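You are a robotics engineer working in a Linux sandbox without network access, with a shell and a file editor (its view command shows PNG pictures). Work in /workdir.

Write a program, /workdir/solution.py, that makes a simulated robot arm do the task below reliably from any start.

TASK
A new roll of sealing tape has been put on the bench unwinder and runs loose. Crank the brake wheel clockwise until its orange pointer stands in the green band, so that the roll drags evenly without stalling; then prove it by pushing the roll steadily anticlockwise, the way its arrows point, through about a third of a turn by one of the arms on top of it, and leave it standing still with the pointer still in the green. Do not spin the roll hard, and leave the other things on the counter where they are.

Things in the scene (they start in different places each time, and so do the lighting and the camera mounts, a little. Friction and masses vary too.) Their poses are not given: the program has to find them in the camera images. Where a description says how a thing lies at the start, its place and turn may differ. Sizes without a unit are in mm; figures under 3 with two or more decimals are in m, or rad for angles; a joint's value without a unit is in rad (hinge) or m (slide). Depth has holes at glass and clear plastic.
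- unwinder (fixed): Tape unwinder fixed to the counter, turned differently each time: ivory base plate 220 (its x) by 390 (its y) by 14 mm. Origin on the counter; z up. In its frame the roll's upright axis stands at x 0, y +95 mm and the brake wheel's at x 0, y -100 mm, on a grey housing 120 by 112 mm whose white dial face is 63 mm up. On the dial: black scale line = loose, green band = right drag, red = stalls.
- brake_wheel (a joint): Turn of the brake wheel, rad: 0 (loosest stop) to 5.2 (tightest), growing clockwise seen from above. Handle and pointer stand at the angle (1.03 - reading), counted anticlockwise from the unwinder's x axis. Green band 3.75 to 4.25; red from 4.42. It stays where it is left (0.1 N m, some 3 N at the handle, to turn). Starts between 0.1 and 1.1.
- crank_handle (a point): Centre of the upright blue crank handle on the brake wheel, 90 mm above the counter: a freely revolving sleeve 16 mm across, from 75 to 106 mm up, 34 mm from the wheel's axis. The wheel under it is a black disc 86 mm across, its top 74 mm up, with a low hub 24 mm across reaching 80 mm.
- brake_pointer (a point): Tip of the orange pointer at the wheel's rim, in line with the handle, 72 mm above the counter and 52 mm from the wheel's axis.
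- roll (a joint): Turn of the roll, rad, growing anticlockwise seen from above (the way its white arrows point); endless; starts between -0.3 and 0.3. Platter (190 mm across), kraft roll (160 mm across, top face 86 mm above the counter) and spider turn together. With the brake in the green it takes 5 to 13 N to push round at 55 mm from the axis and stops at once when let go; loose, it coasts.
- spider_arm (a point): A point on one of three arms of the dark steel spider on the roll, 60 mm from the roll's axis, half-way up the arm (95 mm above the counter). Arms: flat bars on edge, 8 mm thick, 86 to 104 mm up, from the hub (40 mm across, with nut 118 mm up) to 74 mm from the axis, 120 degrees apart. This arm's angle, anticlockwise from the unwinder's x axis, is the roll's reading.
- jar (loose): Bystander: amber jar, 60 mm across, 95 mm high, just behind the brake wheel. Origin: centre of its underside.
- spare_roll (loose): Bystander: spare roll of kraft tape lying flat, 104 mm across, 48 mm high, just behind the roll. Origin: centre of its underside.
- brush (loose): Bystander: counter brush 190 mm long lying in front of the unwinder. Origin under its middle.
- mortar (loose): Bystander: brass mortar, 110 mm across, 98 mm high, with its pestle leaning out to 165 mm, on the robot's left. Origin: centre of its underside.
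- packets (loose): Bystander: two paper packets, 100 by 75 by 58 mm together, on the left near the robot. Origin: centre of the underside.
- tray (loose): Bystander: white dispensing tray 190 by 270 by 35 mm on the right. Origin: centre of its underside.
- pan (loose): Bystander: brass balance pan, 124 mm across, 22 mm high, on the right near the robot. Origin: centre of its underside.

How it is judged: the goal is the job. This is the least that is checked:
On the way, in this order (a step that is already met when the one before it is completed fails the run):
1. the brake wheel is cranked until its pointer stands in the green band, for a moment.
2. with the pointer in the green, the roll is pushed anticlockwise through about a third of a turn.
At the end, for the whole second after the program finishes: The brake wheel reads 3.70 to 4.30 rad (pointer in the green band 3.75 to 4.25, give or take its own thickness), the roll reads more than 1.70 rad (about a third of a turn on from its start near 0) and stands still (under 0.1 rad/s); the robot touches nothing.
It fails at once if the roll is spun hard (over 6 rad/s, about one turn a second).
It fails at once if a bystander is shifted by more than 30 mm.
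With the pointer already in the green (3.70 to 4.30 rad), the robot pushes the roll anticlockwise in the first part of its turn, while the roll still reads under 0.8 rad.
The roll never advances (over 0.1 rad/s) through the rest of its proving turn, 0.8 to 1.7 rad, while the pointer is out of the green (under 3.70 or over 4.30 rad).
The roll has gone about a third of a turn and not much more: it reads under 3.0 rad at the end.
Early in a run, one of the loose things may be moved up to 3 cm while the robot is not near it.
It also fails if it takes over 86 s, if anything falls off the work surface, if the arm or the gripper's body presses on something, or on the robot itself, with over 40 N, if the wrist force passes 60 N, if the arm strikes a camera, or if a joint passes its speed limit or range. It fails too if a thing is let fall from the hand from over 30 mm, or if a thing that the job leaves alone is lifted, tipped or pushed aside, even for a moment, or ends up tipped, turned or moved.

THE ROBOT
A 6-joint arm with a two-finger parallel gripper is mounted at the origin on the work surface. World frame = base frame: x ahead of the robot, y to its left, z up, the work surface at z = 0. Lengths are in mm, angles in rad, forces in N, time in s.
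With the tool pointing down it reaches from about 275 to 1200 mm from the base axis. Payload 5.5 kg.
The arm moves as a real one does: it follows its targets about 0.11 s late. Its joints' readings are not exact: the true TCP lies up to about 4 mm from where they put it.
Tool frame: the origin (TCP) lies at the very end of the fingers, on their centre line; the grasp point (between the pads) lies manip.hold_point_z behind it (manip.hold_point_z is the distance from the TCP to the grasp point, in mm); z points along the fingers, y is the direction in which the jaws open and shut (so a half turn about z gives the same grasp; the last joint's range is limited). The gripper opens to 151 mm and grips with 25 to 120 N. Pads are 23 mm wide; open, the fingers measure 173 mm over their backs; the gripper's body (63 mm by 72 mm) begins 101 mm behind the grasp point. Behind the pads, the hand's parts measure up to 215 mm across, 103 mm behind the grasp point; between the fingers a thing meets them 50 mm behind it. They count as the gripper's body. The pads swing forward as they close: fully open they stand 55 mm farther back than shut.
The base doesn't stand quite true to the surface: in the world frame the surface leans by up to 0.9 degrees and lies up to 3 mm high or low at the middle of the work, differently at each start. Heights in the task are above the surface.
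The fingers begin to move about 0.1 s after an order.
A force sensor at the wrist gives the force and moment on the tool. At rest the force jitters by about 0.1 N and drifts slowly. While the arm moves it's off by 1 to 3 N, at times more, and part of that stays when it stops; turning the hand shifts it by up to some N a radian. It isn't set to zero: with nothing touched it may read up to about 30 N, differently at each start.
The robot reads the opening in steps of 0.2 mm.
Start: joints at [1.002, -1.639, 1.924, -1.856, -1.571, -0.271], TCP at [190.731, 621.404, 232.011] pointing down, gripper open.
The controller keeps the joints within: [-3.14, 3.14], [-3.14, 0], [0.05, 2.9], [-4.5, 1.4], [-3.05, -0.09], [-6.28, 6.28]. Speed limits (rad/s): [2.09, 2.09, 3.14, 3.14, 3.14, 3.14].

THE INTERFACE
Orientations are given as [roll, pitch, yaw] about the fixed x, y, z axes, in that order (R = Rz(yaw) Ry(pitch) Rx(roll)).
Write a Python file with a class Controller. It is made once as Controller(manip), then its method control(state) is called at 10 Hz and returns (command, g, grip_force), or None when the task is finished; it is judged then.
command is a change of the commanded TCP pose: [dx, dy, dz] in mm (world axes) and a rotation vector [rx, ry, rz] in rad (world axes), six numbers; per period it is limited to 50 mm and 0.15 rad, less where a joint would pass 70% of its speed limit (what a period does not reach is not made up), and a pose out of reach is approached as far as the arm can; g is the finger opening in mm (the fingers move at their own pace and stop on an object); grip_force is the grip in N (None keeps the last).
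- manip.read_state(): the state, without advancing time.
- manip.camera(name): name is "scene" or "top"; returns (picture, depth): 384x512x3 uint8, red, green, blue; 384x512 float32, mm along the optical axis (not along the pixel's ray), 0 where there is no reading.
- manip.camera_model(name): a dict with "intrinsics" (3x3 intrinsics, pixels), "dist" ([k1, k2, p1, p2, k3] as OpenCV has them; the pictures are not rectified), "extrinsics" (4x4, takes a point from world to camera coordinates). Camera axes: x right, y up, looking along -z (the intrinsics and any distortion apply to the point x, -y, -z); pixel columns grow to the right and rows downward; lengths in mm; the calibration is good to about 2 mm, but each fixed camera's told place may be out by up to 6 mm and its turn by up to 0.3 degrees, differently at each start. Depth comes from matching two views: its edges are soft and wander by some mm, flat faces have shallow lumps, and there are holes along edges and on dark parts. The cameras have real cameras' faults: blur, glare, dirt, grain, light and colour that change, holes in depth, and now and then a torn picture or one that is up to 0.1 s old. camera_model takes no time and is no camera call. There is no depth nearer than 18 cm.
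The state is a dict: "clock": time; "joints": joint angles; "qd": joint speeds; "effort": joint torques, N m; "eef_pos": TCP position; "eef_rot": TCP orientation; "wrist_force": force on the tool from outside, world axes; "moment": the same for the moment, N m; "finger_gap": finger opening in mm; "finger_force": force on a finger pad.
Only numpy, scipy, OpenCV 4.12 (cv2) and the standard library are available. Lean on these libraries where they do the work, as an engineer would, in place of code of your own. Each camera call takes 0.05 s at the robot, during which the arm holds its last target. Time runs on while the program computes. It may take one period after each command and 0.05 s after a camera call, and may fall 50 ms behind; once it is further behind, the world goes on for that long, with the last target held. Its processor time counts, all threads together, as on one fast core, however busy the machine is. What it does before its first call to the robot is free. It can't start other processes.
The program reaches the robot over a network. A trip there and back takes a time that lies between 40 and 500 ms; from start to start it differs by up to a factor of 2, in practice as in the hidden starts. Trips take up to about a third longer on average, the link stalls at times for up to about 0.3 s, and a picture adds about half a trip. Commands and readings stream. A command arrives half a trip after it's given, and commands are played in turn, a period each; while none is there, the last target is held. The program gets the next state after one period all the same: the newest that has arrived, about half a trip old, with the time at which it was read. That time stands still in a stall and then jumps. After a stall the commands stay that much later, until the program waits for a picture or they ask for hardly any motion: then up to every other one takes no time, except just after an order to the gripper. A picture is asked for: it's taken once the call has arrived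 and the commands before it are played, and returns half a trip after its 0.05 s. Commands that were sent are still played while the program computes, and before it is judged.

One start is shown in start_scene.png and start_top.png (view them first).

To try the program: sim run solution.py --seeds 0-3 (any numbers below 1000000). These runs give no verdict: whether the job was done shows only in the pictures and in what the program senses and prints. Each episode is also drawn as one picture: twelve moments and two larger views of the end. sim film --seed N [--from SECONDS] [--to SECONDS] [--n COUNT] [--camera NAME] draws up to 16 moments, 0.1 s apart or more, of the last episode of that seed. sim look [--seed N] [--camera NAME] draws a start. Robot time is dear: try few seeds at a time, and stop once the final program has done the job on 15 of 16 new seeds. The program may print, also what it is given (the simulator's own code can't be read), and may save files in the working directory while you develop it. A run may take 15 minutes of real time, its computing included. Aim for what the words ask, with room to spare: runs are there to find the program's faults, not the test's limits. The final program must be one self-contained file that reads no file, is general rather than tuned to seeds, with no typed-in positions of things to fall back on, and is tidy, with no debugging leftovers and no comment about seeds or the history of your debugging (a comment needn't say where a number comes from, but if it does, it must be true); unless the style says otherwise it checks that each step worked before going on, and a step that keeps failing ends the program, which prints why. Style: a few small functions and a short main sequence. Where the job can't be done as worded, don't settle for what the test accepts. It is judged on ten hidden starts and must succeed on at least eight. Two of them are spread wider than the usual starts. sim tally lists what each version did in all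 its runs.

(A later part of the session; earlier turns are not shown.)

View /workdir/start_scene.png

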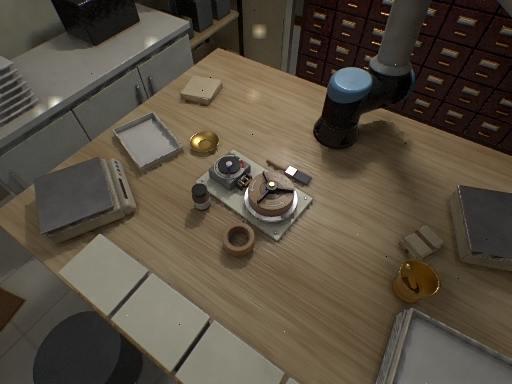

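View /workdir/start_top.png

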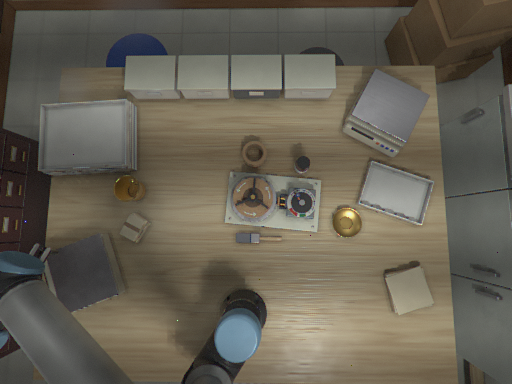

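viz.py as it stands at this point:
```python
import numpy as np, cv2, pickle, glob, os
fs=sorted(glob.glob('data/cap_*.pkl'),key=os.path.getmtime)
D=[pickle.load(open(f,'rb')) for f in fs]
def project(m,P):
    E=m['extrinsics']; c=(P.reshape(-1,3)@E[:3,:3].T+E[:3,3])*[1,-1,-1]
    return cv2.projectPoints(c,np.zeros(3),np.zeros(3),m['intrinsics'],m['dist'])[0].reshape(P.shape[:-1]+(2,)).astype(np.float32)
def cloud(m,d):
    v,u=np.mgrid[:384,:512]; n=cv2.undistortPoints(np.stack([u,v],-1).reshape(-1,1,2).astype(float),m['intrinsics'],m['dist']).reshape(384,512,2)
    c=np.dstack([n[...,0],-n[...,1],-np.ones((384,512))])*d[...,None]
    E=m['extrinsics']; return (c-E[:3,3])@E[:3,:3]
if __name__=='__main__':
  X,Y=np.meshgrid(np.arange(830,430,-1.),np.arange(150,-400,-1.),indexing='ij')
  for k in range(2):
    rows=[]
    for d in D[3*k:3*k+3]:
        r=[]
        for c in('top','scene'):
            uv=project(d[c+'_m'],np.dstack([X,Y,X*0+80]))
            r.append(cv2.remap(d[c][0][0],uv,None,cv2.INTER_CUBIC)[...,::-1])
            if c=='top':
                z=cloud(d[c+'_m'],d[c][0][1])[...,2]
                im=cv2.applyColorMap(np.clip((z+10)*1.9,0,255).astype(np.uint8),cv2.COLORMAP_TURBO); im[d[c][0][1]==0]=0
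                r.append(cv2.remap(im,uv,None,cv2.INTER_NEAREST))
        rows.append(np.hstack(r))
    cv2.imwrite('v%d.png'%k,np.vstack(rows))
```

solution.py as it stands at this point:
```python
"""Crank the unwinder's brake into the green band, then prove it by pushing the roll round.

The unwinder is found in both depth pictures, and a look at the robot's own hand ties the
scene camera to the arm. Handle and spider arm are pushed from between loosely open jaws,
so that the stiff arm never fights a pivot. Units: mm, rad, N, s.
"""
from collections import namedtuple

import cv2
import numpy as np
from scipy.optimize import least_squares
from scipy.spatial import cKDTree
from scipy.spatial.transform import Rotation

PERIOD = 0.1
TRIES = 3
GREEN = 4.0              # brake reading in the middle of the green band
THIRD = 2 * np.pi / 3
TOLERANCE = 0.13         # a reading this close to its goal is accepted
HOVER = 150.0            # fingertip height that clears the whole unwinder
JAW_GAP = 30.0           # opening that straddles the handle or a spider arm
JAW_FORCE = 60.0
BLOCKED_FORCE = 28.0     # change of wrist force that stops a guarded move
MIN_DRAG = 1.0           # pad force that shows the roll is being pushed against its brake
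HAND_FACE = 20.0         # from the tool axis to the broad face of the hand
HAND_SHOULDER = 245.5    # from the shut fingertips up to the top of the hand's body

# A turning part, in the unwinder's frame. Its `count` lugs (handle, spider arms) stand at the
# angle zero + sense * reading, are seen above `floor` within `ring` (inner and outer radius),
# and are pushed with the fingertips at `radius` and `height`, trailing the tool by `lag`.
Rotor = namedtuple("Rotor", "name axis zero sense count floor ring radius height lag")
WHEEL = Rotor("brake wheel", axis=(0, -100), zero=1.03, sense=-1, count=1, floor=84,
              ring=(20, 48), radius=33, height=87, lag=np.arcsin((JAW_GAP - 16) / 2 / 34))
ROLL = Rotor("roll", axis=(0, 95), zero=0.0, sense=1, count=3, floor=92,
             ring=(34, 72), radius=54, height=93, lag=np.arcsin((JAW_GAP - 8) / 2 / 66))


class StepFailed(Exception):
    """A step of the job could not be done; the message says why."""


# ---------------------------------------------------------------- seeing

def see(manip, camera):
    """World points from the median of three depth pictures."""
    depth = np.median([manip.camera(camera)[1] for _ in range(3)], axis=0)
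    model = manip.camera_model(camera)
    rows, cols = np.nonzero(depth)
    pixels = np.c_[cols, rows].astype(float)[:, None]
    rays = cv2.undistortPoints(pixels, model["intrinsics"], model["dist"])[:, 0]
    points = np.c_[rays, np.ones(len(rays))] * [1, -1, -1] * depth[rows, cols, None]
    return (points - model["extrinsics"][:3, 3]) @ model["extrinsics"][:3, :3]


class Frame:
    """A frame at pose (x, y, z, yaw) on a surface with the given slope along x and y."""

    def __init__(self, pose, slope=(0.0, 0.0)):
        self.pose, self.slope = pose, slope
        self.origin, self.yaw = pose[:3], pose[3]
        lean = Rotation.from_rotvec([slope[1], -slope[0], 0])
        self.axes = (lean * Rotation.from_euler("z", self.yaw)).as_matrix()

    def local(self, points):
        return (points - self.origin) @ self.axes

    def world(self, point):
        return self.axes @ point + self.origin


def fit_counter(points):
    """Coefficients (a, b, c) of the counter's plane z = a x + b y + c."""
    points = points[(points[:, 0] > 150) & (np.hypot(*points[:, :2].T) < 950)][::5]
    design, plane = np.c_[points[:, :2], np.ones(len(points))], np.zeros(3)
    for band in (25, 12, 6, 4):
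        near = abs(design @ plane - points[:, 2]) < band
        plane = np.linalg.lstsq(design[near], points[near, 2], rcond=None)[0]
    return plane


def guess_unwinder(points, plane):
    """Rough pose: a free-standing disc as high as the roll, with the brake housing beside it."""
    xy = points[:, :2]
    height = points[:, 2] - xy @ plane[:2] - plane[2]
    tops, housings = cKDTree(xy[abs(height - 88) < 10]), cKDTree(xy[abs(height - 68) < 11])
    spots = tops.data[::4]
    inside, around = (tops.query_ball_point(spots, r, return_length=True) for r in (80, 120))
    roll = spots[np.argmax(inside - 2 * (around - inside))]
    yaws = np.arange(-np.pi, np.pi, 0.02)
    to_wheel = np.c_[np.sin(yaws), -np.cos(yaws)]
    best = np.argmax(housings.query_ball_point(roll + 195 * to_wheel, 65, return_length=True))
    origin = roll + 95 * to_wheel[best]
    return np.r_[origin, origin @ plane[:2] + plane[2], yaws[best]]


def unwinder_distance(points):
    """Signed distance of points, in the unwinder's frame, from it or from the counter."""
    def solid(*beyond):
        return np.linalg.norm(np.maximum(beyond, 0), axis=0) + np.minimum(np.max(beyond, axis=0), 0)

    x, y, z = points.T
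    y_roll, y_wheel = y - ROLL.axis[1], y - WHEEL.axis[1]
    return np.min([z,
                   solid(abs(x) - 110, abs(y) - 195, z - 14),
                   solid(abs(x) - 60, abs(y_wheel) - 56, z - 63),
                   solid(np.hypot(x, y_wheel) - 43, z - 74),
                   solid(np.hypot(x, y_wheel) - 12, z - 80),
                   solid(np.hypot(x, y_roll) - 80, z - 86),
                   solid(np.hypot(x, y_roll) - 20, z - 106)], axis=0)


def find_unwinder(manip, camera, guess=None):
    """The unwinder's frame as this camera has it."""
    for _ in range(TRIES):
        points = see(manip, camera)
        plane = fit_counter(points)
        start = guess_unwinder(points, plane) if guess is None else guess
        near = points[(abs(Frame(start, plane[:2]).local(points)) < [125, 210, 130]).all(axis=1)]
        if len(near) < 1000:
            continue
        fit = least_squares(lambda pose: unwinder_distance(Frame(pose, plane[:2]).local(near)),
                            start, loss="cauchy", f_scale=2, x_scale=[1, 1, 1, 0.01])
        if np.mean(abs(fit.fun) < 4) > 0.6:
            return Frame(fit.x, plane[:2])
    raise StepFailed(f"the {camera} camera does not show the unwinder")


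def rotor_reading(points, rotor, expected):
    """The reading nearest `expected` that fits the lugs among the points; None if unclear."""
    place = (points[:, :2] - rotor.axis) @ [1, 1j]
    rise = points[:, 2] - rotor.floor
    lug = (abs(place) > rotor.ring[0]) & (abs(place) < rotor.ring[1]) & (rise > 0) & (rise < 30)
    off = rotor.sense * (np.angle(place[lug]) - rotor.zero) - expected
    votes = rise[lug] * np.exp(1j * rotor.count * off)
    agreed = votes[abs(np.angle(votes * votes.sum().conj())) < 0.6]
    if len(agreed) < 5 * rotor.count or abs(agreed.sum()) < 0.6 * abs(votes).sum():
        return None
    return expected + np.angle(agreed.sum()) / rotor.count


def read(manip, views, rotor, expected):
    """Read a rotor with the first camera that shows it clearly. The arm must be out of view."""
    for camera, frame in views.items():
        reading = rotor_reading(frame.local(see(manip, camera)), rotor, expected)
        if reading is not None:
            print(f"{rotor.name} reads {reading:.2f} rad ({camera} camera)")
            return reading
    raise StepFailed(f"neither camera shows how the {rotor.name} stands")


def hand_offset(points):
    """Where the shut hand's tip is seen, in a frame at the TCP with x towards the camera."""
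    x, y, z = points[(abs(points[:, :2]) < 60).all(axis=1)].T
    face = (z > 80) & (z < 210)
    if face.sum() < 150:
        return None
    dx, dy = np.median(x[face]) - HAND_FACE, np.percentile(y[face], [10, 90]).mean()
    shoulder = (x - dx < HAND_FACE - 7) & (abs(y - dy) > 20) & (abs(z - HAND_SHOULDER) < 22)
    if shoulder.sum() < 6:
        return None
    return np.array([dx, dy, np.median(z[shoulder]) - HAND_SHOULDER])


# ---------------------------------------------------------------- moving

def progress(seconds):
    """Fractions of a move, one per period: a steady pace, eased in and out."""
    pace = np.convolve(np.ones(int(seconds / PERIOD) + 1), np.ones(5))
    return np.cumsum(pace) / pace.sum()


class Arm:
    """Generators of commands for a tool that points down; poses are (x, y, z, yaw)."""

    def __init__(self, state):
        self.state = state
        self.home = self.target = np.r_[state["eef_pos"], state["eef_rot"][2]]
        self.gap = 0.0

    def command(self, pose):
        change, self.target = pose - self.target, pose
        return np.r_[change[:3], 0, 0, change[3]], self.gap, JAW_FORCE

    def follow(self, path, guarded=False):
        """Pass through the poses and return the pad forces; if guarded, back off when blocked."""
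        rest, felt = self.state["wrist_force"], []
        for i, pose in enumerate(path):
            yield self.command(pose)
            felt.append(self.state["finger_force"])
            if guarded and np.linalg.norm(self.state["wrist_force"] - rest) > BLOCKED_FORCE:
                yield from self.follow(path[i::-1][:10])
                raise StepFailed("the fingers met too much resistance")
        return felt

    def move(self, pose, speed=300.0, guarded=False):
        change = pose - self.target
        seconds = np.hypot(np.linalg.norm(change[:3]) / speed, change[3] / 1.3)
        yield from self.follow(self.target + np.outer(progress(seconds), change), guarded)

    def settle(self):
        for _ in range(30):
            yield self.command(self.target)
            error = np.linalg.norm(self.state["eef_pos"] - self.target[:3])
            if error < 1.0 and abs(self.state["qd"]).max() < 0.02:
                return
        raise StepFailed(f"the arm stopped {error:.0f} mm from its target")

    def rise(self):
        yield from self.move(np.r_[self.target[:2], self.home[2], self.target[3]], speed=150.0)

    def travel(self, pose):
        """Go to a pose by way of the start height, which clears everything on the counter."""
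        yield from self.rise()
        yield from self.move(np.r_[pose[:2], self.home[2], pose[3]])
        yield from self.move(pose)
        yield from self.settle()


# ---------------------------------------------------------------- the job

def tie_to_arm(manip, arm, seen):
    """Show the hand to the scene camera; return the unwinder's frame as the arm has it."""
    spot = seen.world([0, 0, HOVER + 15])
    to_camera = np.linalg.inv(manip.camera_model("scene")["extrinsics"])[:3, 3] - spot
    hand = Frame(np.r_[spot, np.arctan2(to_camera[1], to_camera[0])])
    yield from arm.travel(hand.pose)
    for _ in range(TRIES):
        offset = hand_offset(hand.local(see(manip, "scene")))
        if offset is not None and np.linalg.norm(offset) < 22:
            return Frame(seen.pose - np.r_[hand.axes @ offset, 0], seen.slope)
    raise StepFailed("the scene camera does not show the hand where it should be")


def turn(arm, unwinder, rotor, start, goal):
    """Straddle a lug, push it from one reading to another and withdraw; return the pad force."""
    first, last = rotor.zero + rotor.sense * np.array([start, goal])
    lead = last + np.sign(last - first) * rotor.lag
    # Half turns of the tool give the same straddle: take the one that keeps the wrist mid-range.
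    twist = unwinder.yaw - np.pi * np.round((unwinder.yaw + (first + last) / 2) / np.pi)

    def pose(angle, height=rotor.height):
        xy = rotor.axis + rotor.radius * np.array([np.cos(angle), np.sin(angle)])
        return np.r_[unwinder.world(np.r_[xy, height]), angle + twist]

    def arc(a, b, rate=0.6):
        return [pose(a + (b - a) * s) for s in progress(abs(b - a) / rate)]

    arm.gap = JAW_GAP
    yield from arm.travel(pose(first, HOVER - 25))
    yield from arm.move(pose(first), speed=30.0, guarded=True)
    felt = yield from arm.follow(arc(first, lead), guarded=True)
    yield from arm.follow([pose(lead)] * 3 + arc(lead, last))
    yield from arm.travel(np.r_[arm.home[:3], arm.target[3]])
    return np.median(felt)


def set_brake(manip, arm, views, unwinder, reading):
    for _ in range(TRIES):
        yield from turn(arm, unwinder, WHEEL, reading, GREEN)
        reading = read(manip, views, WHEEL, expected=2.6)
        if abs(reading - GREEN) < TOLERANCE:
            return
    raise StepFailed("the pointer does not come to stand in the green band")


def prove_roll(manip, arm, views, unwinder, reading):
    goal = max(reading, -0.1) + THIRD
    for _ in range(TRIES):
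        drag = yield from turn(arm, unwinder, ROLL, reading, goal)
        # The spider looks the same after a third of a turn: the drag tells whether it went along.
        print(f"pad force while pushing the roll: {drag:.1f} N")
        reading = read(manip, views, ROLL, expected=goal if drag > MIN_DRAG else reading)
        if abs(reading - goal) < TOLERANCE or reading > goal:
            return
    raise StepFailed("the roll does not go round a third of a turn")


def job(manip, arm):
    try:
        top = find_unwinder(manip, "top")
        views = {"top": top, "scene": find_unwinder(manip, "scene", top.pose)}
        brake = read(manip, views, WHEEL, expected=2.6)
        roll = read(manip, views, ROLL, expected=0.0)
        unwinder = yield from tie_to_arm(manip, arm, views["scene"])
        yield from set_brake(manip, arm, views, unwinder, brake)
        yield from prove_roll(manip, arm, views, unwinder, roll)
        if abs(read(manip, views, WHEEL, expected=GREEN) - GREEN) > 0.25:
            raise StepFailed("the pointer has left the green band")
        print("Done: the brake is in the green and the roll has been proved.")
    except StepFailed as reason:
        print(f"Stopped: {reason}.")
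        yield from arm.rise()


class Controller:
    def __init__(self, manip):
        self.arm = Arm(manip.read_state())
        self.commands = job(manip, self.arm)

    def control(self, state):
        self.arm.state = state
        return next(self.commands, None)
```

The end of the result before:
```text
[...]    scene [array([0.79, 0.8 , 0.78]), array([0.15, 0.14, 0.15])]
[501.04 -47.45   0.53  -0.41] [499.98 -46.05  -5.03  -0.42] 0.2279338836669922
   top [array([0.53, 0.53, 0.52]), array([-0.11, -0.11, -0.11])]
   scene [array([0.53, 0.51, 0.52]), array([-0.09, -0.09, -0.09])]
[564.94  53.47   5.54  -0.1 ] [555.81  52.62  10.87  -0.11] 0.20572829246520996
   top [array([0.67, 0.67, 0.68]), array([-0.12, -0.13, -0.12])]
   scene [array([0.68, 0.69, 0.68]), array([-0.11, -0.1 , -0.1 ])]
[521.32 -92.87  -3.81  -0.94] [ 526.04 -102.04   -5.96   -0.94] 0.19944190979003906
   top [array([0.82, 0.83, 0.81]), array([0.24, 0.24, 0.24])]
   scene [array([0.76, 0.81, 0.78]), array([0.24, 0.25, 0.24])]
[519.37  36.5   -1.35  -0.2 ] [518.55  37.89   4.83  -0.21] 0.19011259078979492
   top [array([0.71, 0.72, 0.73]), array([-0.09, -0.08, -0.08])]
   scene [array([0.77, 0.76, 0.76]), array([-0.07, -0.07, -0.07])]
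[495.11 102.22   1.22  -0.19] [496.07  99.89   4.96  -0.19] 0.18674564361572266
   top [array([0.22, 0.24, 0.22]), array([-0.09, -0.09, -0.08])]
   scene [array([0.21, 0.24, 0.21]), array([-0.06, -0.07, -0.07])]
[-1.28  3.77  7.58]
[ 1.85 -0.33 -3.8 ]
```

```bash
cd /workdir; cat solution.py tail.py > dev.py; sim run dev.py --seeds 0-1
cat > lg.py <<'E'
import pickle,glob,os,sys,numpy as np
np.set_printoptions(precision=1,suppress=True,linewidth=150)
d=pickle.load(open(sorted(glob.glob('data/run_*'),key=os.path.getmtime)[int(sys.argv[1])],'rb'))
f0=d['log'][0][0]['wrist_force']
for st,t in d['log'][::3]:
    if t[2]<135: print('%.1f'%st['clock'],t,st['eef_pos'],st['wrist_force']-f0,'%.1f %.1f'%(st['finger_force'],st['finger_gap']))
E
python3 lg.py -1
```

```text
seed 0: ran (48.95 s, 0.35 s of it while the program computed)
  peaks (forces smoothed over 0.04 s; joint_speed as a share of its limit): {'wrist_N': 5.27, 'joint_speed': 0.41}
  printed:
    brake wheel reads 0.67 rad (top camera)
    roll reads -0.11 rad (top camera)
    brake wheel reads 4.08 rad (top camera)
    pad force while pushing the roll: 1.7 N
    roll reads 1.96 rad (top camera)
    brake wheel reads 4.07 rad (top camera)
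    Done: the brake is in the green and the roll has been proved.
seed 1: ran (52.35 s, 0.3 s of it while the program computed)
  peaks (forces smoothed over 0.04 s; joint_speed as a share of its limit): {'wrist_N': 4.54, 'joint_speed': 0.42}
  printed:
    brake wheel reads 0.81 rad (top camera)
    roll reads 0.26 rad (top camera)
    brake wheel reads 4.01 rad (top camera)
    pad force while pushing the roll: 1.3 N
    roll reads 2.34 rad (top camera)
    brake wheel reads 4.02 rad (top camera)
    Done: the brake is in the green and the roll has been proved.
seed 0 drawn, picture: /workdir/pics/film_10_0.png
seed 1 drawn, picture: /workdir/pics/film_10_1.png
2 run
15.4 [ 469.8 -184.   123.1    2.4] [ 470.1 -184.3  204.3] [0.9 1.9 2.1] 0.0 30.1
15.7 [ 469.8 -184.   123.1    2.4] [ 469.8 -184.   149.3] [ 0.8  2.6 -1.4] 0.0 30.1
16.1 [ 469.8 -184.   122.5    2.4] [ 469.6 -183.9  123.3] [0.7 2.2 0. ] 0.0 30.1
16.3 [ 469.7 -184.   117.3    2.4] [ 469.8 -184.   123.1] [0.9 2.1 0.4] 0.0 30.1
16.6 [ 469.6 -184.   108.5    2.4] [ 469.8 -184.   121.8] [0.9 2.4 0.2] 0.0 30.1
16.9 [ 469.5 -184.    99.7    2.4] [ 469.7 -184.   115.6] [1.1 2.3 0.4] 0.0 30.1
17.2 [ 469.4 -183.9   91.     2.4] [ 469.6 -184.   106.8] [1.  2.3 0. ] 0.0 30.1
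17.5 [ 469.3 -183.9   85.7    2.4] [ 469.5 -184.    98.5] [ 1.2  2.3 -0. ] 0.0 30.1
17.8 [ 468.5 -184.8   85.1    2.4] [ 469.4 -183.9   89.8] [1.  2.6 0. ] 0.0 30.1
18.1 [ 465.  -188.    85.2    2.2] [ 469.3 -183.9   85.4] [0.9 2.4 0.1] 0.0 30.1
18.4 [ 460.1 -191.2   85.2    2.1] [ 468.  -185.3   85.1] [1.  2.1 0.1] 0.0 30.1
18.7 [ 454.7 -193.5   85.3    1.9] [ 464.  -188.8   85.2] [0.7 1.6 0.4] 0.0 30.1
19.0 [ 448.9 -194.8   85.3    1.7] [ 459.1 -191.7   85.3] [ 3.8  2.3 -1.1] 1.6 30.1
19.3 [ 443.1 -195.    85.4    1.5] [ 453.7 -193.8   85.4] [ 4.   1.8 -1.6] 1.6 30.1
19.6 [ 437.2 -194.2   85.5    1.3] [ 447.9 -194.9   85.5] [ 3.3  0.1 -1. ] 1.6 30.1
19.9 [ 431.6 -192.4   85.6    1.2] [ 441.8 -195.    85.5] [ 3.8 -0.1 -1.7] 1.6 30.1
20.2 [ 426.4 -189.6   85.6    1. ] [ 436.4 -194.    85.6] [ 3.5 -0.1 -1.8] 1.6 30.1
20.5 [ 421.8 -185.9   85.7    0.8] [ 430.8 -192.1   85.7] [ 3.  -1.5 -1.4] 1.6 30.1
20.8 [ 417.9 -181.5   85.7    0.6] [ 425.7 -189.1   85.8] [ 1.9 -3.  -1.4] 1.6 30.1
21.1 [ 414.9 -176.5   85.8    0.5] [ 421.5 -185.6   85.9] [ 1.2 -2.6 -1.5] 1.6 30.1
21.4 [ 412.8 -170.9   85.8    0.3] [ 417.5 -180.9   86. ] [ 0.5 -3.3 -0.8] 1.6 30.1
21.8 [ 411.8 -165.1   85.8    0.1] [ 414.5 -175.4   86. ] [-0.6 -3.9 -0.4] 1.6 30.1
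22.0 [ 411.7 -159.3   85.8   -0.1] [ 412.7 -170.    86.1] [-1.2 -3.6  0.2] 1.6 30.1
22.3 [ 412.8 -153.5   85.8   -0.3] [ 411.9 -164.4   86.1] [-2.4 -3.3  1.2] 1.6 30.1
22.6 [ 414.8 -147.9   85.8   -0.4] [ 412.  -158.5   86.1] [-3.3 -3.5  1.4] 1.5 30.1
22.9 [ 417.8 -142.9   85.8   -0.6] [ 413.2 -153.1   86.1] [-3.1 -2.5  1.5] 1.5 30.1
23.2 [ 421.6 -138.4   85.7   -0.8] [ 415.6 -147.    86.1] [-4.5 -2.3  2.1] 1.6 30.1
23.5 [ 425.2 -135.4   85.7   -0.9] [ 418.7 -142.2   86. ] [-5.1 -1.3  2.5] 1.6 30.1
23.8 [ 426.2 -134.7   85.7   -1. ] [ 422.3 -138.3   86. ] [-5.4 -1.7  3.2] 1.6 30.1
24.1 [ 425.9 -134.9   85.7   -1. ] [ 425.7 -135.4   86. ] [-6.1  0.3  3.2] 1.5 30.1
24.4 [ 423.5 -136.7   85.7   -0.9] [ 426.2 -135.    85.9] [-5.7  0.   3. ] 1.5 30.1
24.8 [ 421.2 -138.8   85.8   -0.8] [ 425.5 -135.2   85.7] [-3.   2.2 -0.7] 0.0 30.1
25.0 [ 421.  -139.1   94.5   -0.8] [ 423.  -137.1   85.7] [-3.1  1.2  0.1] 0.0 30.1
25.3 [ 421.  -139.1  129.6   -0.8] [ 421.1 -138.9   85.9] [-3.2  1.5 -0.4] 0.0 30.1
35.8 [644.9 -81.6 126.7  -0.7] [645.3 -81.7 215.3] [-2.7  0.8  1.5] 0.0 30.1
36.1 [644.9 -81.6 121.2  -0.7] [645.  -81.6 155.4] [-3.2  1.1 -1.2] 0.0 30.1
36.3 [644.9 -81.6 121.2  -0.7] [644.7 -81.5 124. ] [-3.2  0.8 -1. ] 0.0 30.1
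36.6 [644.9 -81.5 117.7  -0.7] [644.9 -81.6 121.2] [-3.2  1.2 -0. ] 0.0 30.1
36.9 [644.8 -81.5 109.5  -0.7] [645.  -81.6 120.8] [-3.6  1.3  0.4] 0.0 30.1
37.2 [644.7 -81.5 100.8  -0.7] [644.9 -81.6 116.3] [-3.3  1.1  0.5] 0.0 30.1
37.6 [644.6 -81.5  92.7  -0.7] [644.8 -81.6 107.4] [-3.3  1.7  0.3] 0.0 30.1
37.9 [644.5 -81.5  89.2  -0.7] [644.6 -81.5  98.8] [-3.5  1.1  0.3] 0.0 30.1
38.1 [646.9 -78.4  89.2  -0.6] [644.6 -81.5  92.5] [-3.4  1.2  0.1] 0.0 30.1
38.5 [651.4 -70.6  89.1  -0.4] [644.9 -81.1  89.2] [-3.4  1.5  0.3] 0.0 30.1
38.7 [654.7 -61.6  89.1  -0.3] [647.7 -77.1  89.2] [-3.6  0.6  0.4] 0.0 30.1
39.0 [656.3 -52.1  89.1  -0.1] [651.8 -69.   89. ] [-6.5  0.3  0.8] 1.4 30.1
39.4 [656.3 -42.5  89.1   0.1] [654.8 -59.4  88.9] [-6.6 -1.  -0.2] 1.4 30.1
39.7 [654.5 -33.   89.1   0.3] [656.  -49.9  88.9] [-5.5 -2.5 -0.7] 1.4 30.1
39.9 [651.1 -24.   89.2   0.5] [656.  -43.7  88.9] [-5.6 -2.7 -0.3] 1.4 30.1
40.2 [646.2 -15.8  89.3   0.6] [653.8 -31.9  89. ] [-3.2 -2.7 -0.1] 1.4 30.1
40.5 [639.8  -8.5  89.3   0.8] [650.5 -23.6  89.1] [-2.8 -3.6 -1.2] 1.3 30.1
40.9 [632.3  -2.5  89.4   1. ] [644.9 -14.6  89.2] [-1.9 -3.8 -0.3] 1.3 30.1
41.1 [623.8   2.   89.5   1.2] [638.6  -7.8  89.4] [-0.5 -3.9 -0.3] 1.3 30.1
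41.5 [614.6   5.   89.7   1.3] [630.7  -1.9  89.5] [ 0.2 -4.1  0.8] 1.3 30.1
41.7 [605.7   6.3  89.8   1.5] [623.9   1.7  89.6] [ 0.7 -2.9 -0.6] 1.3 30.1
42.0 [601.9   6.4  89.8   1.6] [613.5   4.9  89.8] [ 1.8 -2.8 -0.4] 1.3 30.1
42.4 [601.9   6.4  89.8   1.6] [604.9   6.1  89.9] [ 2.9 -2.3 -0.7] 1.3 30.1
42.6 [605.5   6.3  89.8   1.5] [602.2   6.1  90. ] [ 2.6 -2.2 -0.9] 1.3 30.1
43.0 [610.3   5.9  89.7   1.4] [602.4   6.3  89.9] [0.7 0.4 0.3] 0.1 30.1
43.3 [610.9   5.8  98.2   1.4] [606.6   6.2  89.8] [ 0.3  0.4 -0.2] 0.0 30.1
43.5 [610.9   5.8 132.4   1.4] [610.5   5.8  89.8] [-0.   0.4 -0.3] 0.0 30.1
```

View /workdir/pics/film_10_1.png

```bash
cd /workdir; cat > end.py <<'E'
import sys
from viz import *
import solution as S
class M:
    def __init__(s,d): s.d=d; s.i=-1
    def camera(s,c): s.i+=1; return s.d['shots'][s.i][1]
    def camera_model(s,c): return s.d[c+'_m']
cols=[]
for f in sorted(glob.glob('data/run_*'),key=os.path.getmtime)[-int(sys.argv[1]):]:
    d=pickle.load(open(f,'rb')); F=S.find_unwinder(M(d),'top'); r=[]
    for cy,z,h,sl in((-100,70,70,slice(-3,None)),(95,90,100,slice(0,3)),(95,90,100,slice(-3,None))):
        X,Y=np.meshgrid(np.linspace(h,-h,300),np.linspace(h,-h,300)+cy,indexing='ij')
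        im=np.mean([s[1][0] for s in d['shots'][sl]],0).astype(np.uint8)
        r.append(cv2.remap(im,project(d['top_m'],np.dstack([X,Y,X*0+z])@F.axes.T+F.origin),None,cv2.INTER_CUBIC)[...,::-1])
    cols.append(np.vstack(r))
cv2.imwrite('v0.png',np.hstack(cols))
E
python3 end.py 2; python3 lg.py -2 | tail -30
```

View /workdir/v0.png

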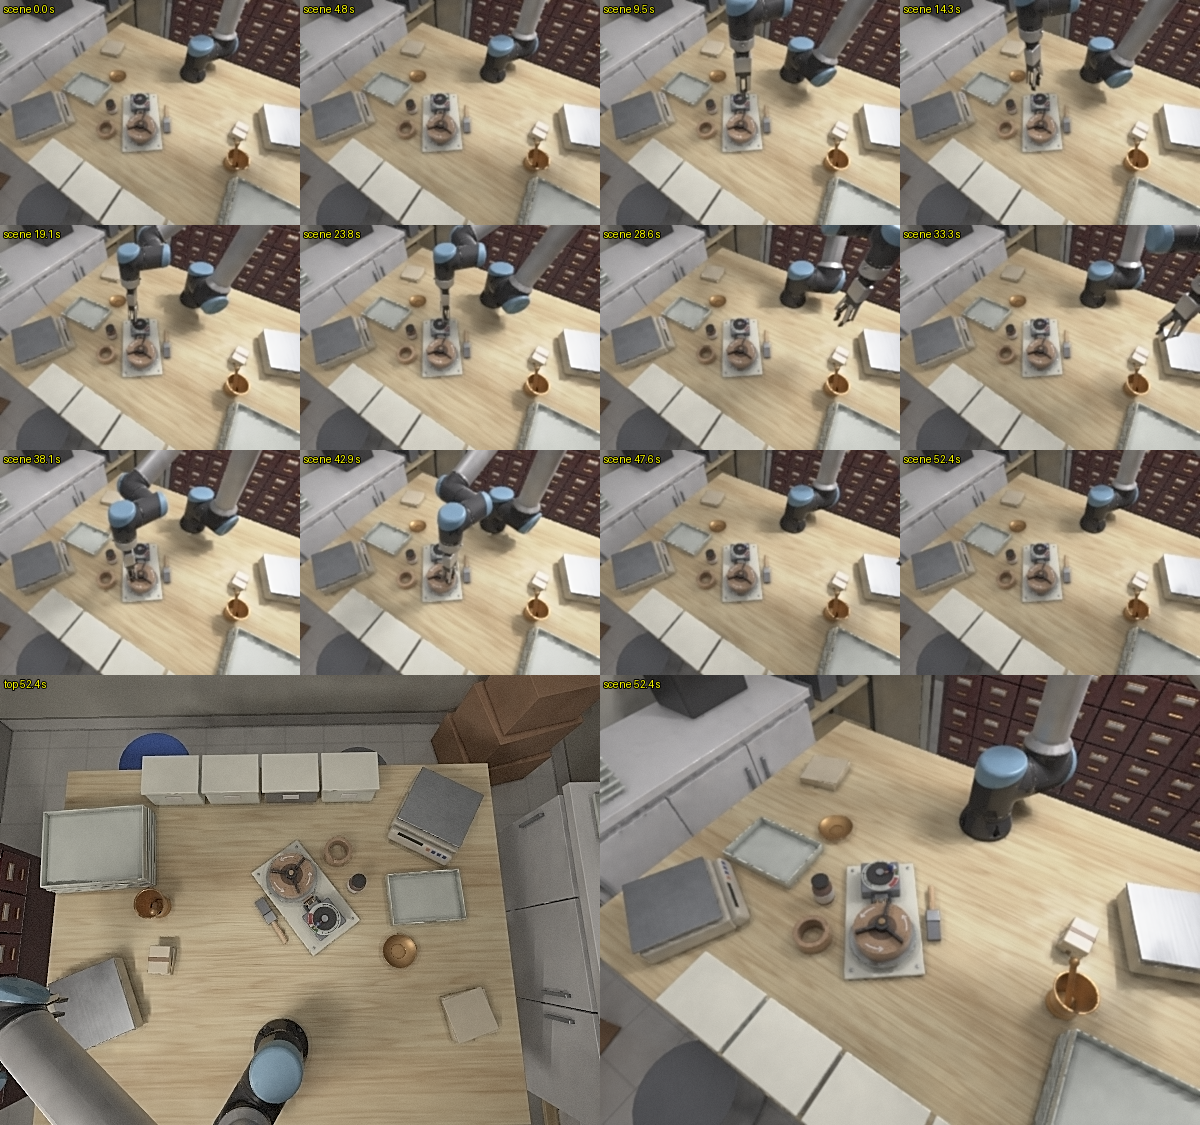

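```text
22.0 [515.9 -47.9  90.6  -3.2] [516.  -44.7  90.5] [-3.7 -5.8 -2.6] 1.5 30.1
22.1 [515.9 -51.   90.6  -3.1] [516.  -44.9  90.5] [-4.6 -4.6 -2. ] 0.9 30.1
22.6 [515.9 -51.4  99.1  -3.1] [515.9 -48.2  90.6] [-4.3 -3.   0.3] 0.0 30.1
22.9 [515.9 -51.4 133.   -3.1] [515.9 -51.   90.6] [-3.5 -3.   0.1] 0.0 30.1
33.6 [622.  132.8 130.2  -0.2] [622.5 132.8 197.4] [ 3.1 -3.8  1.1] 0.0 30.1
33.9 [622.  132.8 130.2  -0.2] [621.8 132.8 144.4] [ 2.9 -3.6 -0.2] 0.0 30.1
34.2 [622.  132.8 129.6  -0.2] [621.9 132.8 130.2] [ 2.5 -3.3  0.4] 0.0 30.1
34.5 [622.  132.8 124.4  -0.2] [622.  132.8 130.2] [ 2.6 -3.3  0.1] 0.0 30.1
34.8 [621.9 132.9 115.7  -0.2] [622.  132.8 128.2] [ 3.  -3.3  0.5] 0.0 30.1
35.1 [621.9 133.  106.9  -0.2] [622.  132.9 121.3] [ 2.6 -3.5 -0.1] 0.0 30.1
35.4 [621.9 133.1 100.   -0.2] [621.9 133.  112.7] [ 2.8 -3.5  0.8] 0.0 30.1
35.7 [622.  133.8  98.2  -0.2] [621.8 133.1 103.3] [ 2.7 -3.5 -0.1] 0.0 30.1
36.0 [622.9 139.5  98.3  -0.1] [621.8 133.2  98.6] [ 2.6 -3.4  0.4] 0.0 30.1
36.3 [622.9 149.2  98.4   0.1] [622.3 135.5  98.3] [ 2.  -3.5 -0. ] 0.0 30.1
36.5 [621.3 158.7  98.5   0.3] [622.8 142.3  98.3] [-0.1 -6.6  2. ] 1.8 30.1
36.9 [617.9 167.8  98.6   0.4] [622.  152.9  98.3] [-1.6 -6.5  0.6] 1.8 30.1
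37.2 [613.  176.2  98.8   0.6] [619.6 162.3  98.3] [-0.6 -6.6  0.1] 1.8 30.1
37.5 [606.7 183.5  98.9   0.8] [615.7 171.   98.5] [-0.1 -6.3 -1.1] 1.8 30.1
37.8 [599.2 189.6  99.    1. ] [610.1 179.1  98.7] [ 0.7 -5.7 -0.4] 1.7 30.1
38.1 [590.7 194.2  99.1   1.2] [603.8 185.6  98.9] [ 0.9 -4.9 -0.4] 1.7 30.1
38.4 [581.5 197.3  99.2   1.3] [596.2 191.   99. ] [ 1.1 -5.4 -0.3] 1.7 30.1
38.7 [571.9 198.7  99.2   1.5] [587.3 195.2  99.2] [ 1.5 -4.3 -1.4] 1.7 30.1
39.0 [562.2 198.3  99.3   1.7] [577.5 197.7  99.3] [ 2.3 -3.3 -0.8] 1.7 30.1
39.2 [552.8 196.2  99.3   1.9] [569.  198.3  99.5] [ 1.4 -3.3 -1. ] 1.7 30.1
39.5 [545.6 193.3  99.3   2. ] [559.4 197.4  99.5] [ 2.  -3.2 -1.5] 1.7 30.1
39.9 [543.8 192.4  99.3   2.1] [550.1 194.8  99.6] [ 1.8 -2.7 -1.2] 1.7 30.1
40.2 [544.4 192.7  99.3   2. ] [544.9 192.5  99.5] [ 1.9 -2.3 -1. ] 1.6 30.1
40.5 [548.7 194.7  99.3   2. ] [544.4 192.3  99.6] [ 2.1 -2.3 -1.5] 1.7 30.1
40.8 [552.1 196.   99.3   1.9] [545.9 193.5  99.3] [-2.4 -0.5 -0.1] 0.0 30.1
41.1 [552.1 196.  117.    1.9] [550.7 195.5  99.3] [-2.2 -0.3  0. ] 0.0 30.1
```

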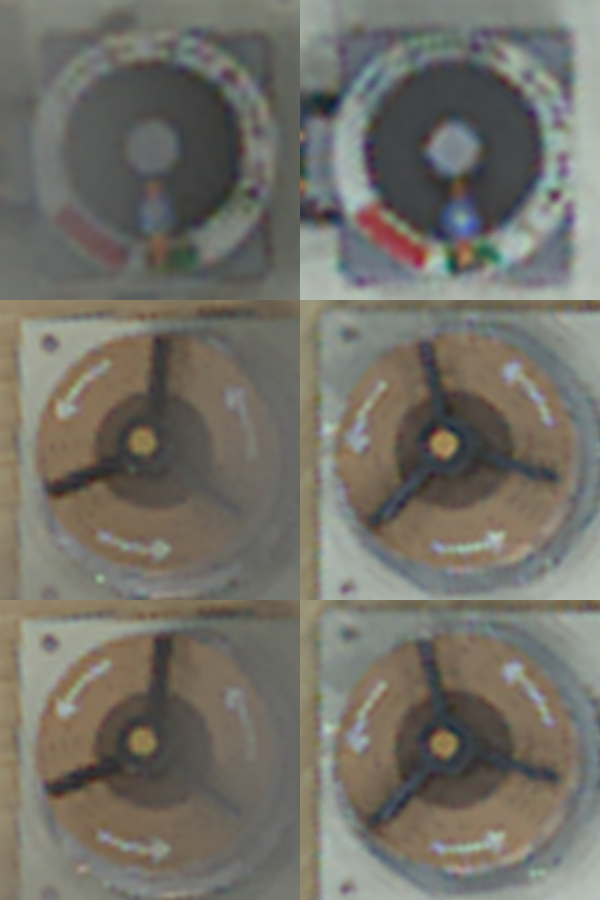

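```bash
cd /workdir; python3 - <<'E'
s=open('solution.py').read()
s=s.replace("MIN_DRAG = 1.0 ","MIN_DRAG = 0.3 ")
s=s.replace("""def prove_roll(manip, arm, views, unwinder, reading):
""","""def prove_roll(manip, arm, views, unwinder):
    reading = read(manip, views, ROLL, expected=0.0)
""").replace("        roll = read(manip, views, ROLL, expected=0.0)\n","").replace("unwinder, roll)","unwinder)")
open('solution.py','w').write(s)
E
cat > col.py <<'E'
import sys
from viz import *
import solution as S
np.set_printoptions(precision=2,suppress=True,linewidth=150)
class M:
    def __init__(s,d,i=0): s.d=d; s.i=i-1
    def camera(s,c): s.i+=1; return s.d['shots'][s.i][1]
    def camera_model(s,c): return s.d[c+'_m']
for f in sorted(glob.glob('data/run_*'),key=os.path.getmtime)[-int(sys.argv[1]):]:
    d=pickle.load(open(f,'rb')); m=M(d); F=S.find_unwinder(m,'top')
    im=np.mean([s[1][0] for s in d['shots'][-9:]],0).astype(np.float32)
    X,Y=np.mgrid[-70:70:.5,-70:70:.5]
    at=lambda z: cv2.remap(im,project(d['top_m'],np.dstack([X,Y-100,X*0+z])@F.axes.T+F.origin),None,cv2.INTER_CUBIC)
    def cen(v,mask):
        w=np.clip(v-(v[mask].max()+np.median(v[mask]))/2,0,None)*mask; return np.array([(w*X).sum(),(w*Y).sum()])/w.sum()
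    R=np.hypot(X,Y); h=cen(at(80)[...,1],R<20)
    a=at(73); p=cen(a[...,0]-a[...,1],(R>43)&(R<54)&(X<0)&(Y>-6)&(Y<25))-h
    a=at(103); b=cen(a[...,2]-a[...,0],(R>22)&(R<43)&(X<0))-h
    rd=lambda p:(1.03-np.arctan2(p[1],p[0]))%(2*np.pi)
    L=d['log']; T=np.array([t for s,t in L]); ck=np.array([s['clock'] for s,t in L]); i=[k for k in np.nonzero(np.diff(ck)>.7)[0] if k>10][0]
    hp=T[i-3]; off=S.hand_offset(S.Frame(hp).local(S.see(M(d,9),'scene')))
    x,y,z=S.Frame(hp).local(S.see(M(d,9),'scene')).T; n=((abs(x)<60)&(abs(y)<60)&(x-off[0]<13)&(abs(y-off[1])>20)&(abs(z-245.5)<22)); 
    ff=np.array([s['finger_force'] for s,t in L]); yaw=np.unwrap([s['eef_rot'][2] for s,t in L]); Z=np.array([s['eef_pos'][2] for s,t in L])
    on=np.nonzero((ff[1:]>.2)&(ff[:-1]<=.2))[0]+1
    lags=[abs((yaw[k]+yaw[k-1])/2-yaw[k-14]) for k in on]
    print('yaw %.2f'%F.yaw,'hub',h,'pointer %.2f handle %.2f depth %.2f'%(rd(p),rd(b),S.rotor_reading(F.local(S.see(M(d,-3),'top')),S.WHEEL,4)),'off',off,n.sum(),np.percentile(z[n],[25,75]),'onsets',np.array(lags))
E
cat solution.py tail.py > dev.py; sim run dev.py --seeds 2-5; python3 col.py 6
```

```text
seed 2: ran (49.1 s, 0.29 s of it while the program computed)
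  peaks (forces smoothed over 0.04 s; joint_speed as a share of its limit): {'wrist_N': 4.53, 'joint_speed': 0.42}
  printed:
    brake wheel reads 0.75 rad (top camera)
    brake wheel reads 4.05 rad (top camera)
    roll reads 0.14 rad (top camera)
    pad force while pushing the roll: 1.5 N
    roll reads 2.20 rad (top camera)
    brake wheel reads 4.06 rad (top camera)
    Done: the brake is in the green and the roll has been proved.
seed 3: ran (52.77 s, 0.28 s of it while the program computed)
  peaks (forces smoothed over 0.04 s; joint_speed as a share of its limit): {'wrist_N': 3.72, 'joint_speed': 0.43}
  printed:
    brake wheel reads 0.51 rad (top camera)
    brake wheel reads 3.97 rad (top camera)
    roll reads -0.12 rad (top camera)
    pad force while pushing the roll: 1.3 N
    roll reads 1.96 rad (top camera)
    brake wheel reads 3.96 rad (top camera)
    Done: the brake is in the green and the roll has been proved.
seed 4: ran (47.53 s, 0.3 s of it while the program computed)
  peaks (forces smoothed over 0.04 s; joint_speed as a share of its limit): {'wrist_N': 5.1, 'joint_speed': 0.41}
  printed:
    brake wheel reads 0.71 rad (top camera)
    brake wheel reads 4.04 rad (top camera)
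    roll reads -0.07 rad (top camera)
    pad force while pushing the roll: 1.6 N
    roll reads 2.02 rad (top camera)
    brake wheel reads 4.02 rad (top camera)
    Done: the brake is in the green and the roll has been proved.
seed 5: ran (47.03 s, 0.28 s of it while the program computed)
  peaks (forces smoothed over 0.04 s; joint_speed as a share of its limit): {'wrist_N': 4.78, 'joint_speed': 0.42}
  printed:
    brake wheel reads 0.22 rad (top camera)
    brake wheel reads 3.94 rad (top camera)
    roll reads -0.08 rad (top camera)
    pad force while pushing the roll: 1.4 N
    roll reads 2.01 rad (top camera)
    brake wheel reads 3.99 rad (top camera)
    Done: the brake is in the green and the roll has been proved.
seed 2 drawn, picture: /workdir/pics/film_14_2.png
seed 3 drawn, picture: /workdir/pics/film_14_3.png
seed 4 drawn, picture: /workdir/pics/film_14_4.png
seed 5 drawn, picture: /workdir/pics/film_14_5.png
4 run
Traceback (most recent call last):
  File "/workdir/col.py", line 22, in <module>
    x,y,z=S.Frame(hp).local(S.see(M(d,9),'scene')).T; n=((abs(x)<60)&(abs(y)<60)&(x-off[0]<13)&(abs(y-off[1])>20)&(abs(z-245.5)<22));
                                                                                    ~~~^^^
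TypeError: 'NoneType' object is not subscriptable
```

```bash
cd /workdir; sed -i "s/M(d,9)/M(d,[k for k,s in enumerate(d['shots']) if s[0]=='scene'][3])/g" col.py; python3 col.py 6; python3 end.py 6
```

View /workdir/v0.png

```text
yaw -0.11 hub [-0.24 -1.46] pointer 4.35 handle 4.16 depth 4.07 off [-2.32  2.88  6.49] 40 [249.51 254.6 ] onsets [0.33 0.11]
yaw -0.94 hub [-0.35 -1.77] pointer 4.59 handle 3.99 depth 4.02 off [ 2.11  0.05 -3.48] 55 [239.68 245.9 ] onsets [0.25 0.13]
yaw -0.19 hub [-0.44 -1.9 ] pointer 4.57 handle 4.08 depth 3.99 off [ 1.94 -0.02  4.28] 48 [247.81 253.26] onsets [0.24 0.15]
yaw -0.35 hub [-0.89 -1.82] pointer 4.56 handle 4.16 depth 4.06 off [ 0.98  6.01 -1.87] 39 [242.09 247.32] onsets [0.3  0.11]
yaw -0.21 hub [-0.12 -0.62] pointer 4.55 handle 4.02 depth 4.02 off [-1.55  2.88  4.45] 56 [247.82 254.04] onsets [0.3  0.13]
yaw -0.41 hub [-0.6  -3.05] pointer 4.61 handle 4.18 depth 3.96 off [ 1.39  1.17 -1.25] 51 [242.72 247.24] onsets [0.17 0.15]
```

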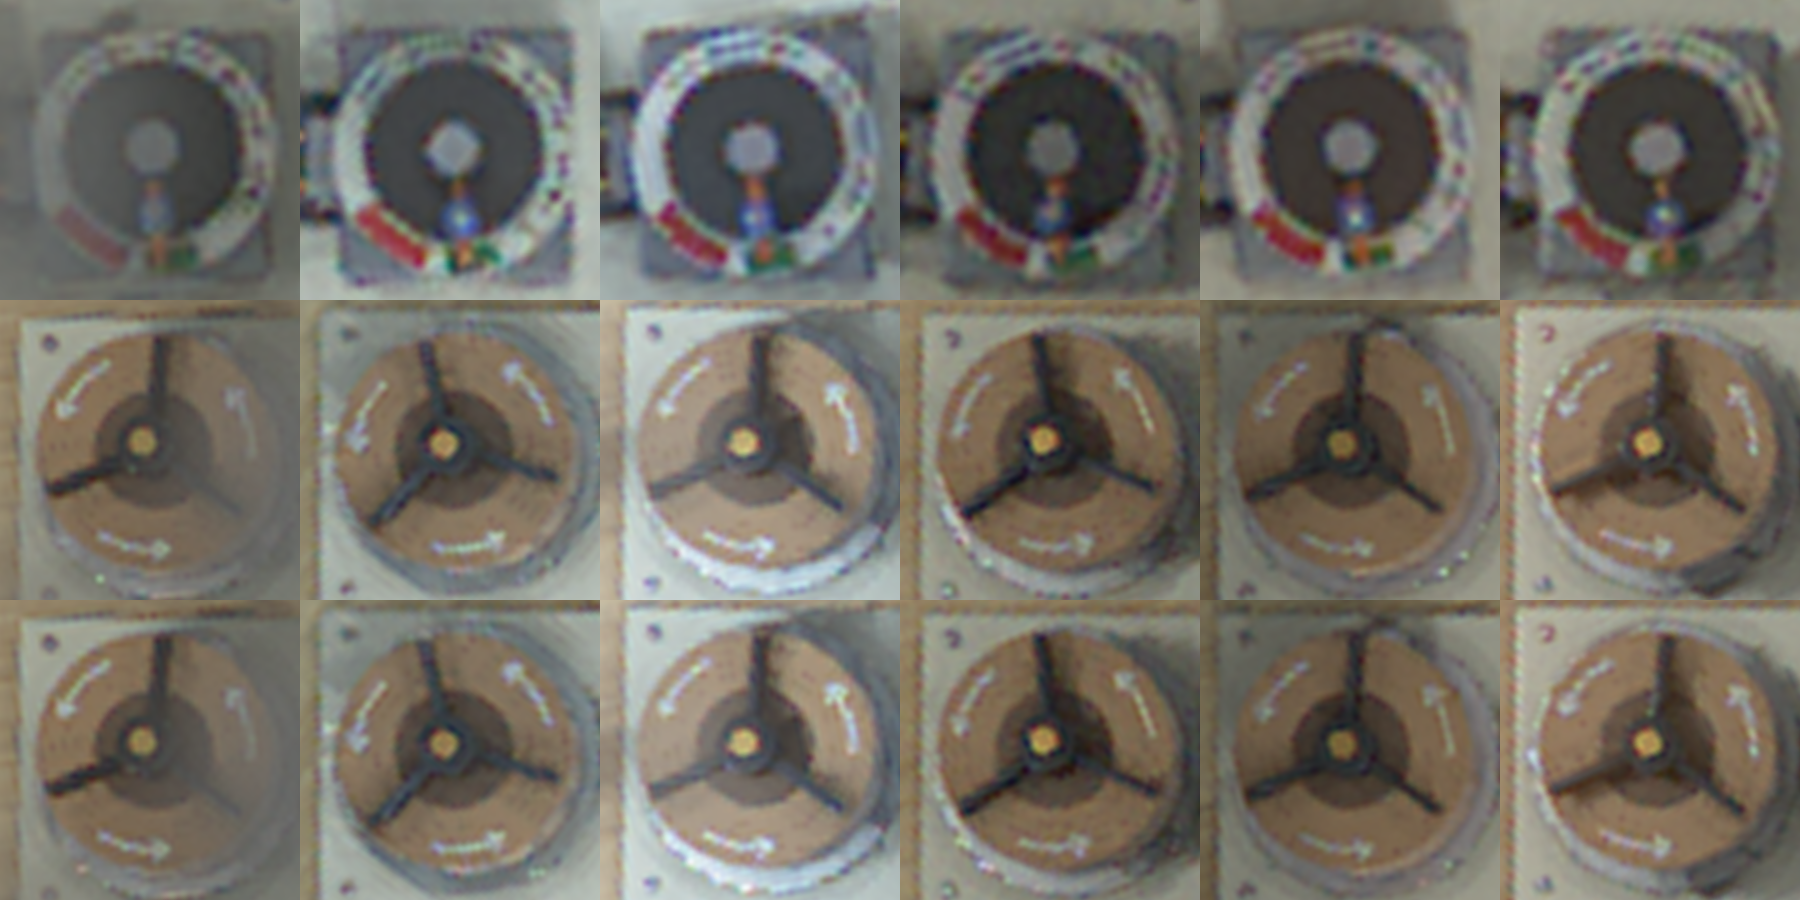

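```bash
cd /workdir; sed -i "s/(Y>-6)&(Y<25)/(Y<3)\&(Y>-20)/" col.py; python3 col.py 6 | cut -c1-75
cat > hm.py <<'E'
from viz import *
import solution as S
from scipy.stats import binned_statistic_2d
class M:
    def __init__(s,d): s.d=d; s.i=0
    def camera(s,c): s.i+=1; return s.d[c][s.i%len(s.d[c])]
    def camera_model(s,c): return s.d[c+'_m']
A={'top':[],'scene':[]}
for d in D:
    m=M(d); t=S.find_unwinder(m,'top'); sc=S.find_unwinder(m,'scene',t.pose)
    A['top'].append(t.local(S.see(m,'top')));A['scene'].append(sc.local(S.see(m,'scene')))
rows=[]
for c in A:
    L=np.vstack(A[c]); L=L[(abs(L[:,0]+5)<10)&(abs(L[:,1])<200)]
    Z,Y=np.mgrid[125:-5:-.25,-200:200:.25]; im=np.where((S.unwinder_distance(np.c_[0*Y.ravel(),Y.ravel(),Z.ravel()])<0).reshape(Z.shape)[...,None],np.uint8([210]*3),np.uint8([255]*3)).copy()
    for p in L: cv2.circle(im,(int((p[1]+200)*4),int((125-p[2])*4)),1,(200,0,0),-1)
    rows.append(im)
cv2.imwrite('v0.png',np.vstack(rows))
E
python3 hm.py
```

View /workdir/v0.png

```text
yaw -0.11 hub [-0.24 -1.46] pointer 4.11 handle 4.16 depth 4.07 off [-2.32 
yaw -0.94 hub [-0.35 -1.77] pointer 4.08 handle 3.99 depth 4.02 off [ 2.11 
yaw -0.19 hub [-0.44 -1.9 ] pointer 4.07 handle 4.08 depth 3.99 off [ 1.94 
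yaw -0.35 hub [-0.89 -1.82] pointer 4.10 handle 4.16 depth 4.06 off [ 0.98 
yaw -0.21 hub [-0.12 -0.62] pointer 4.07 handle 4.02 depth 4.02 off [-1.55 
yaw -0.41 hub [-0.6  -3.05] pointer 4.05 handle 4.18 depth 3.96 off [ 1.39
```

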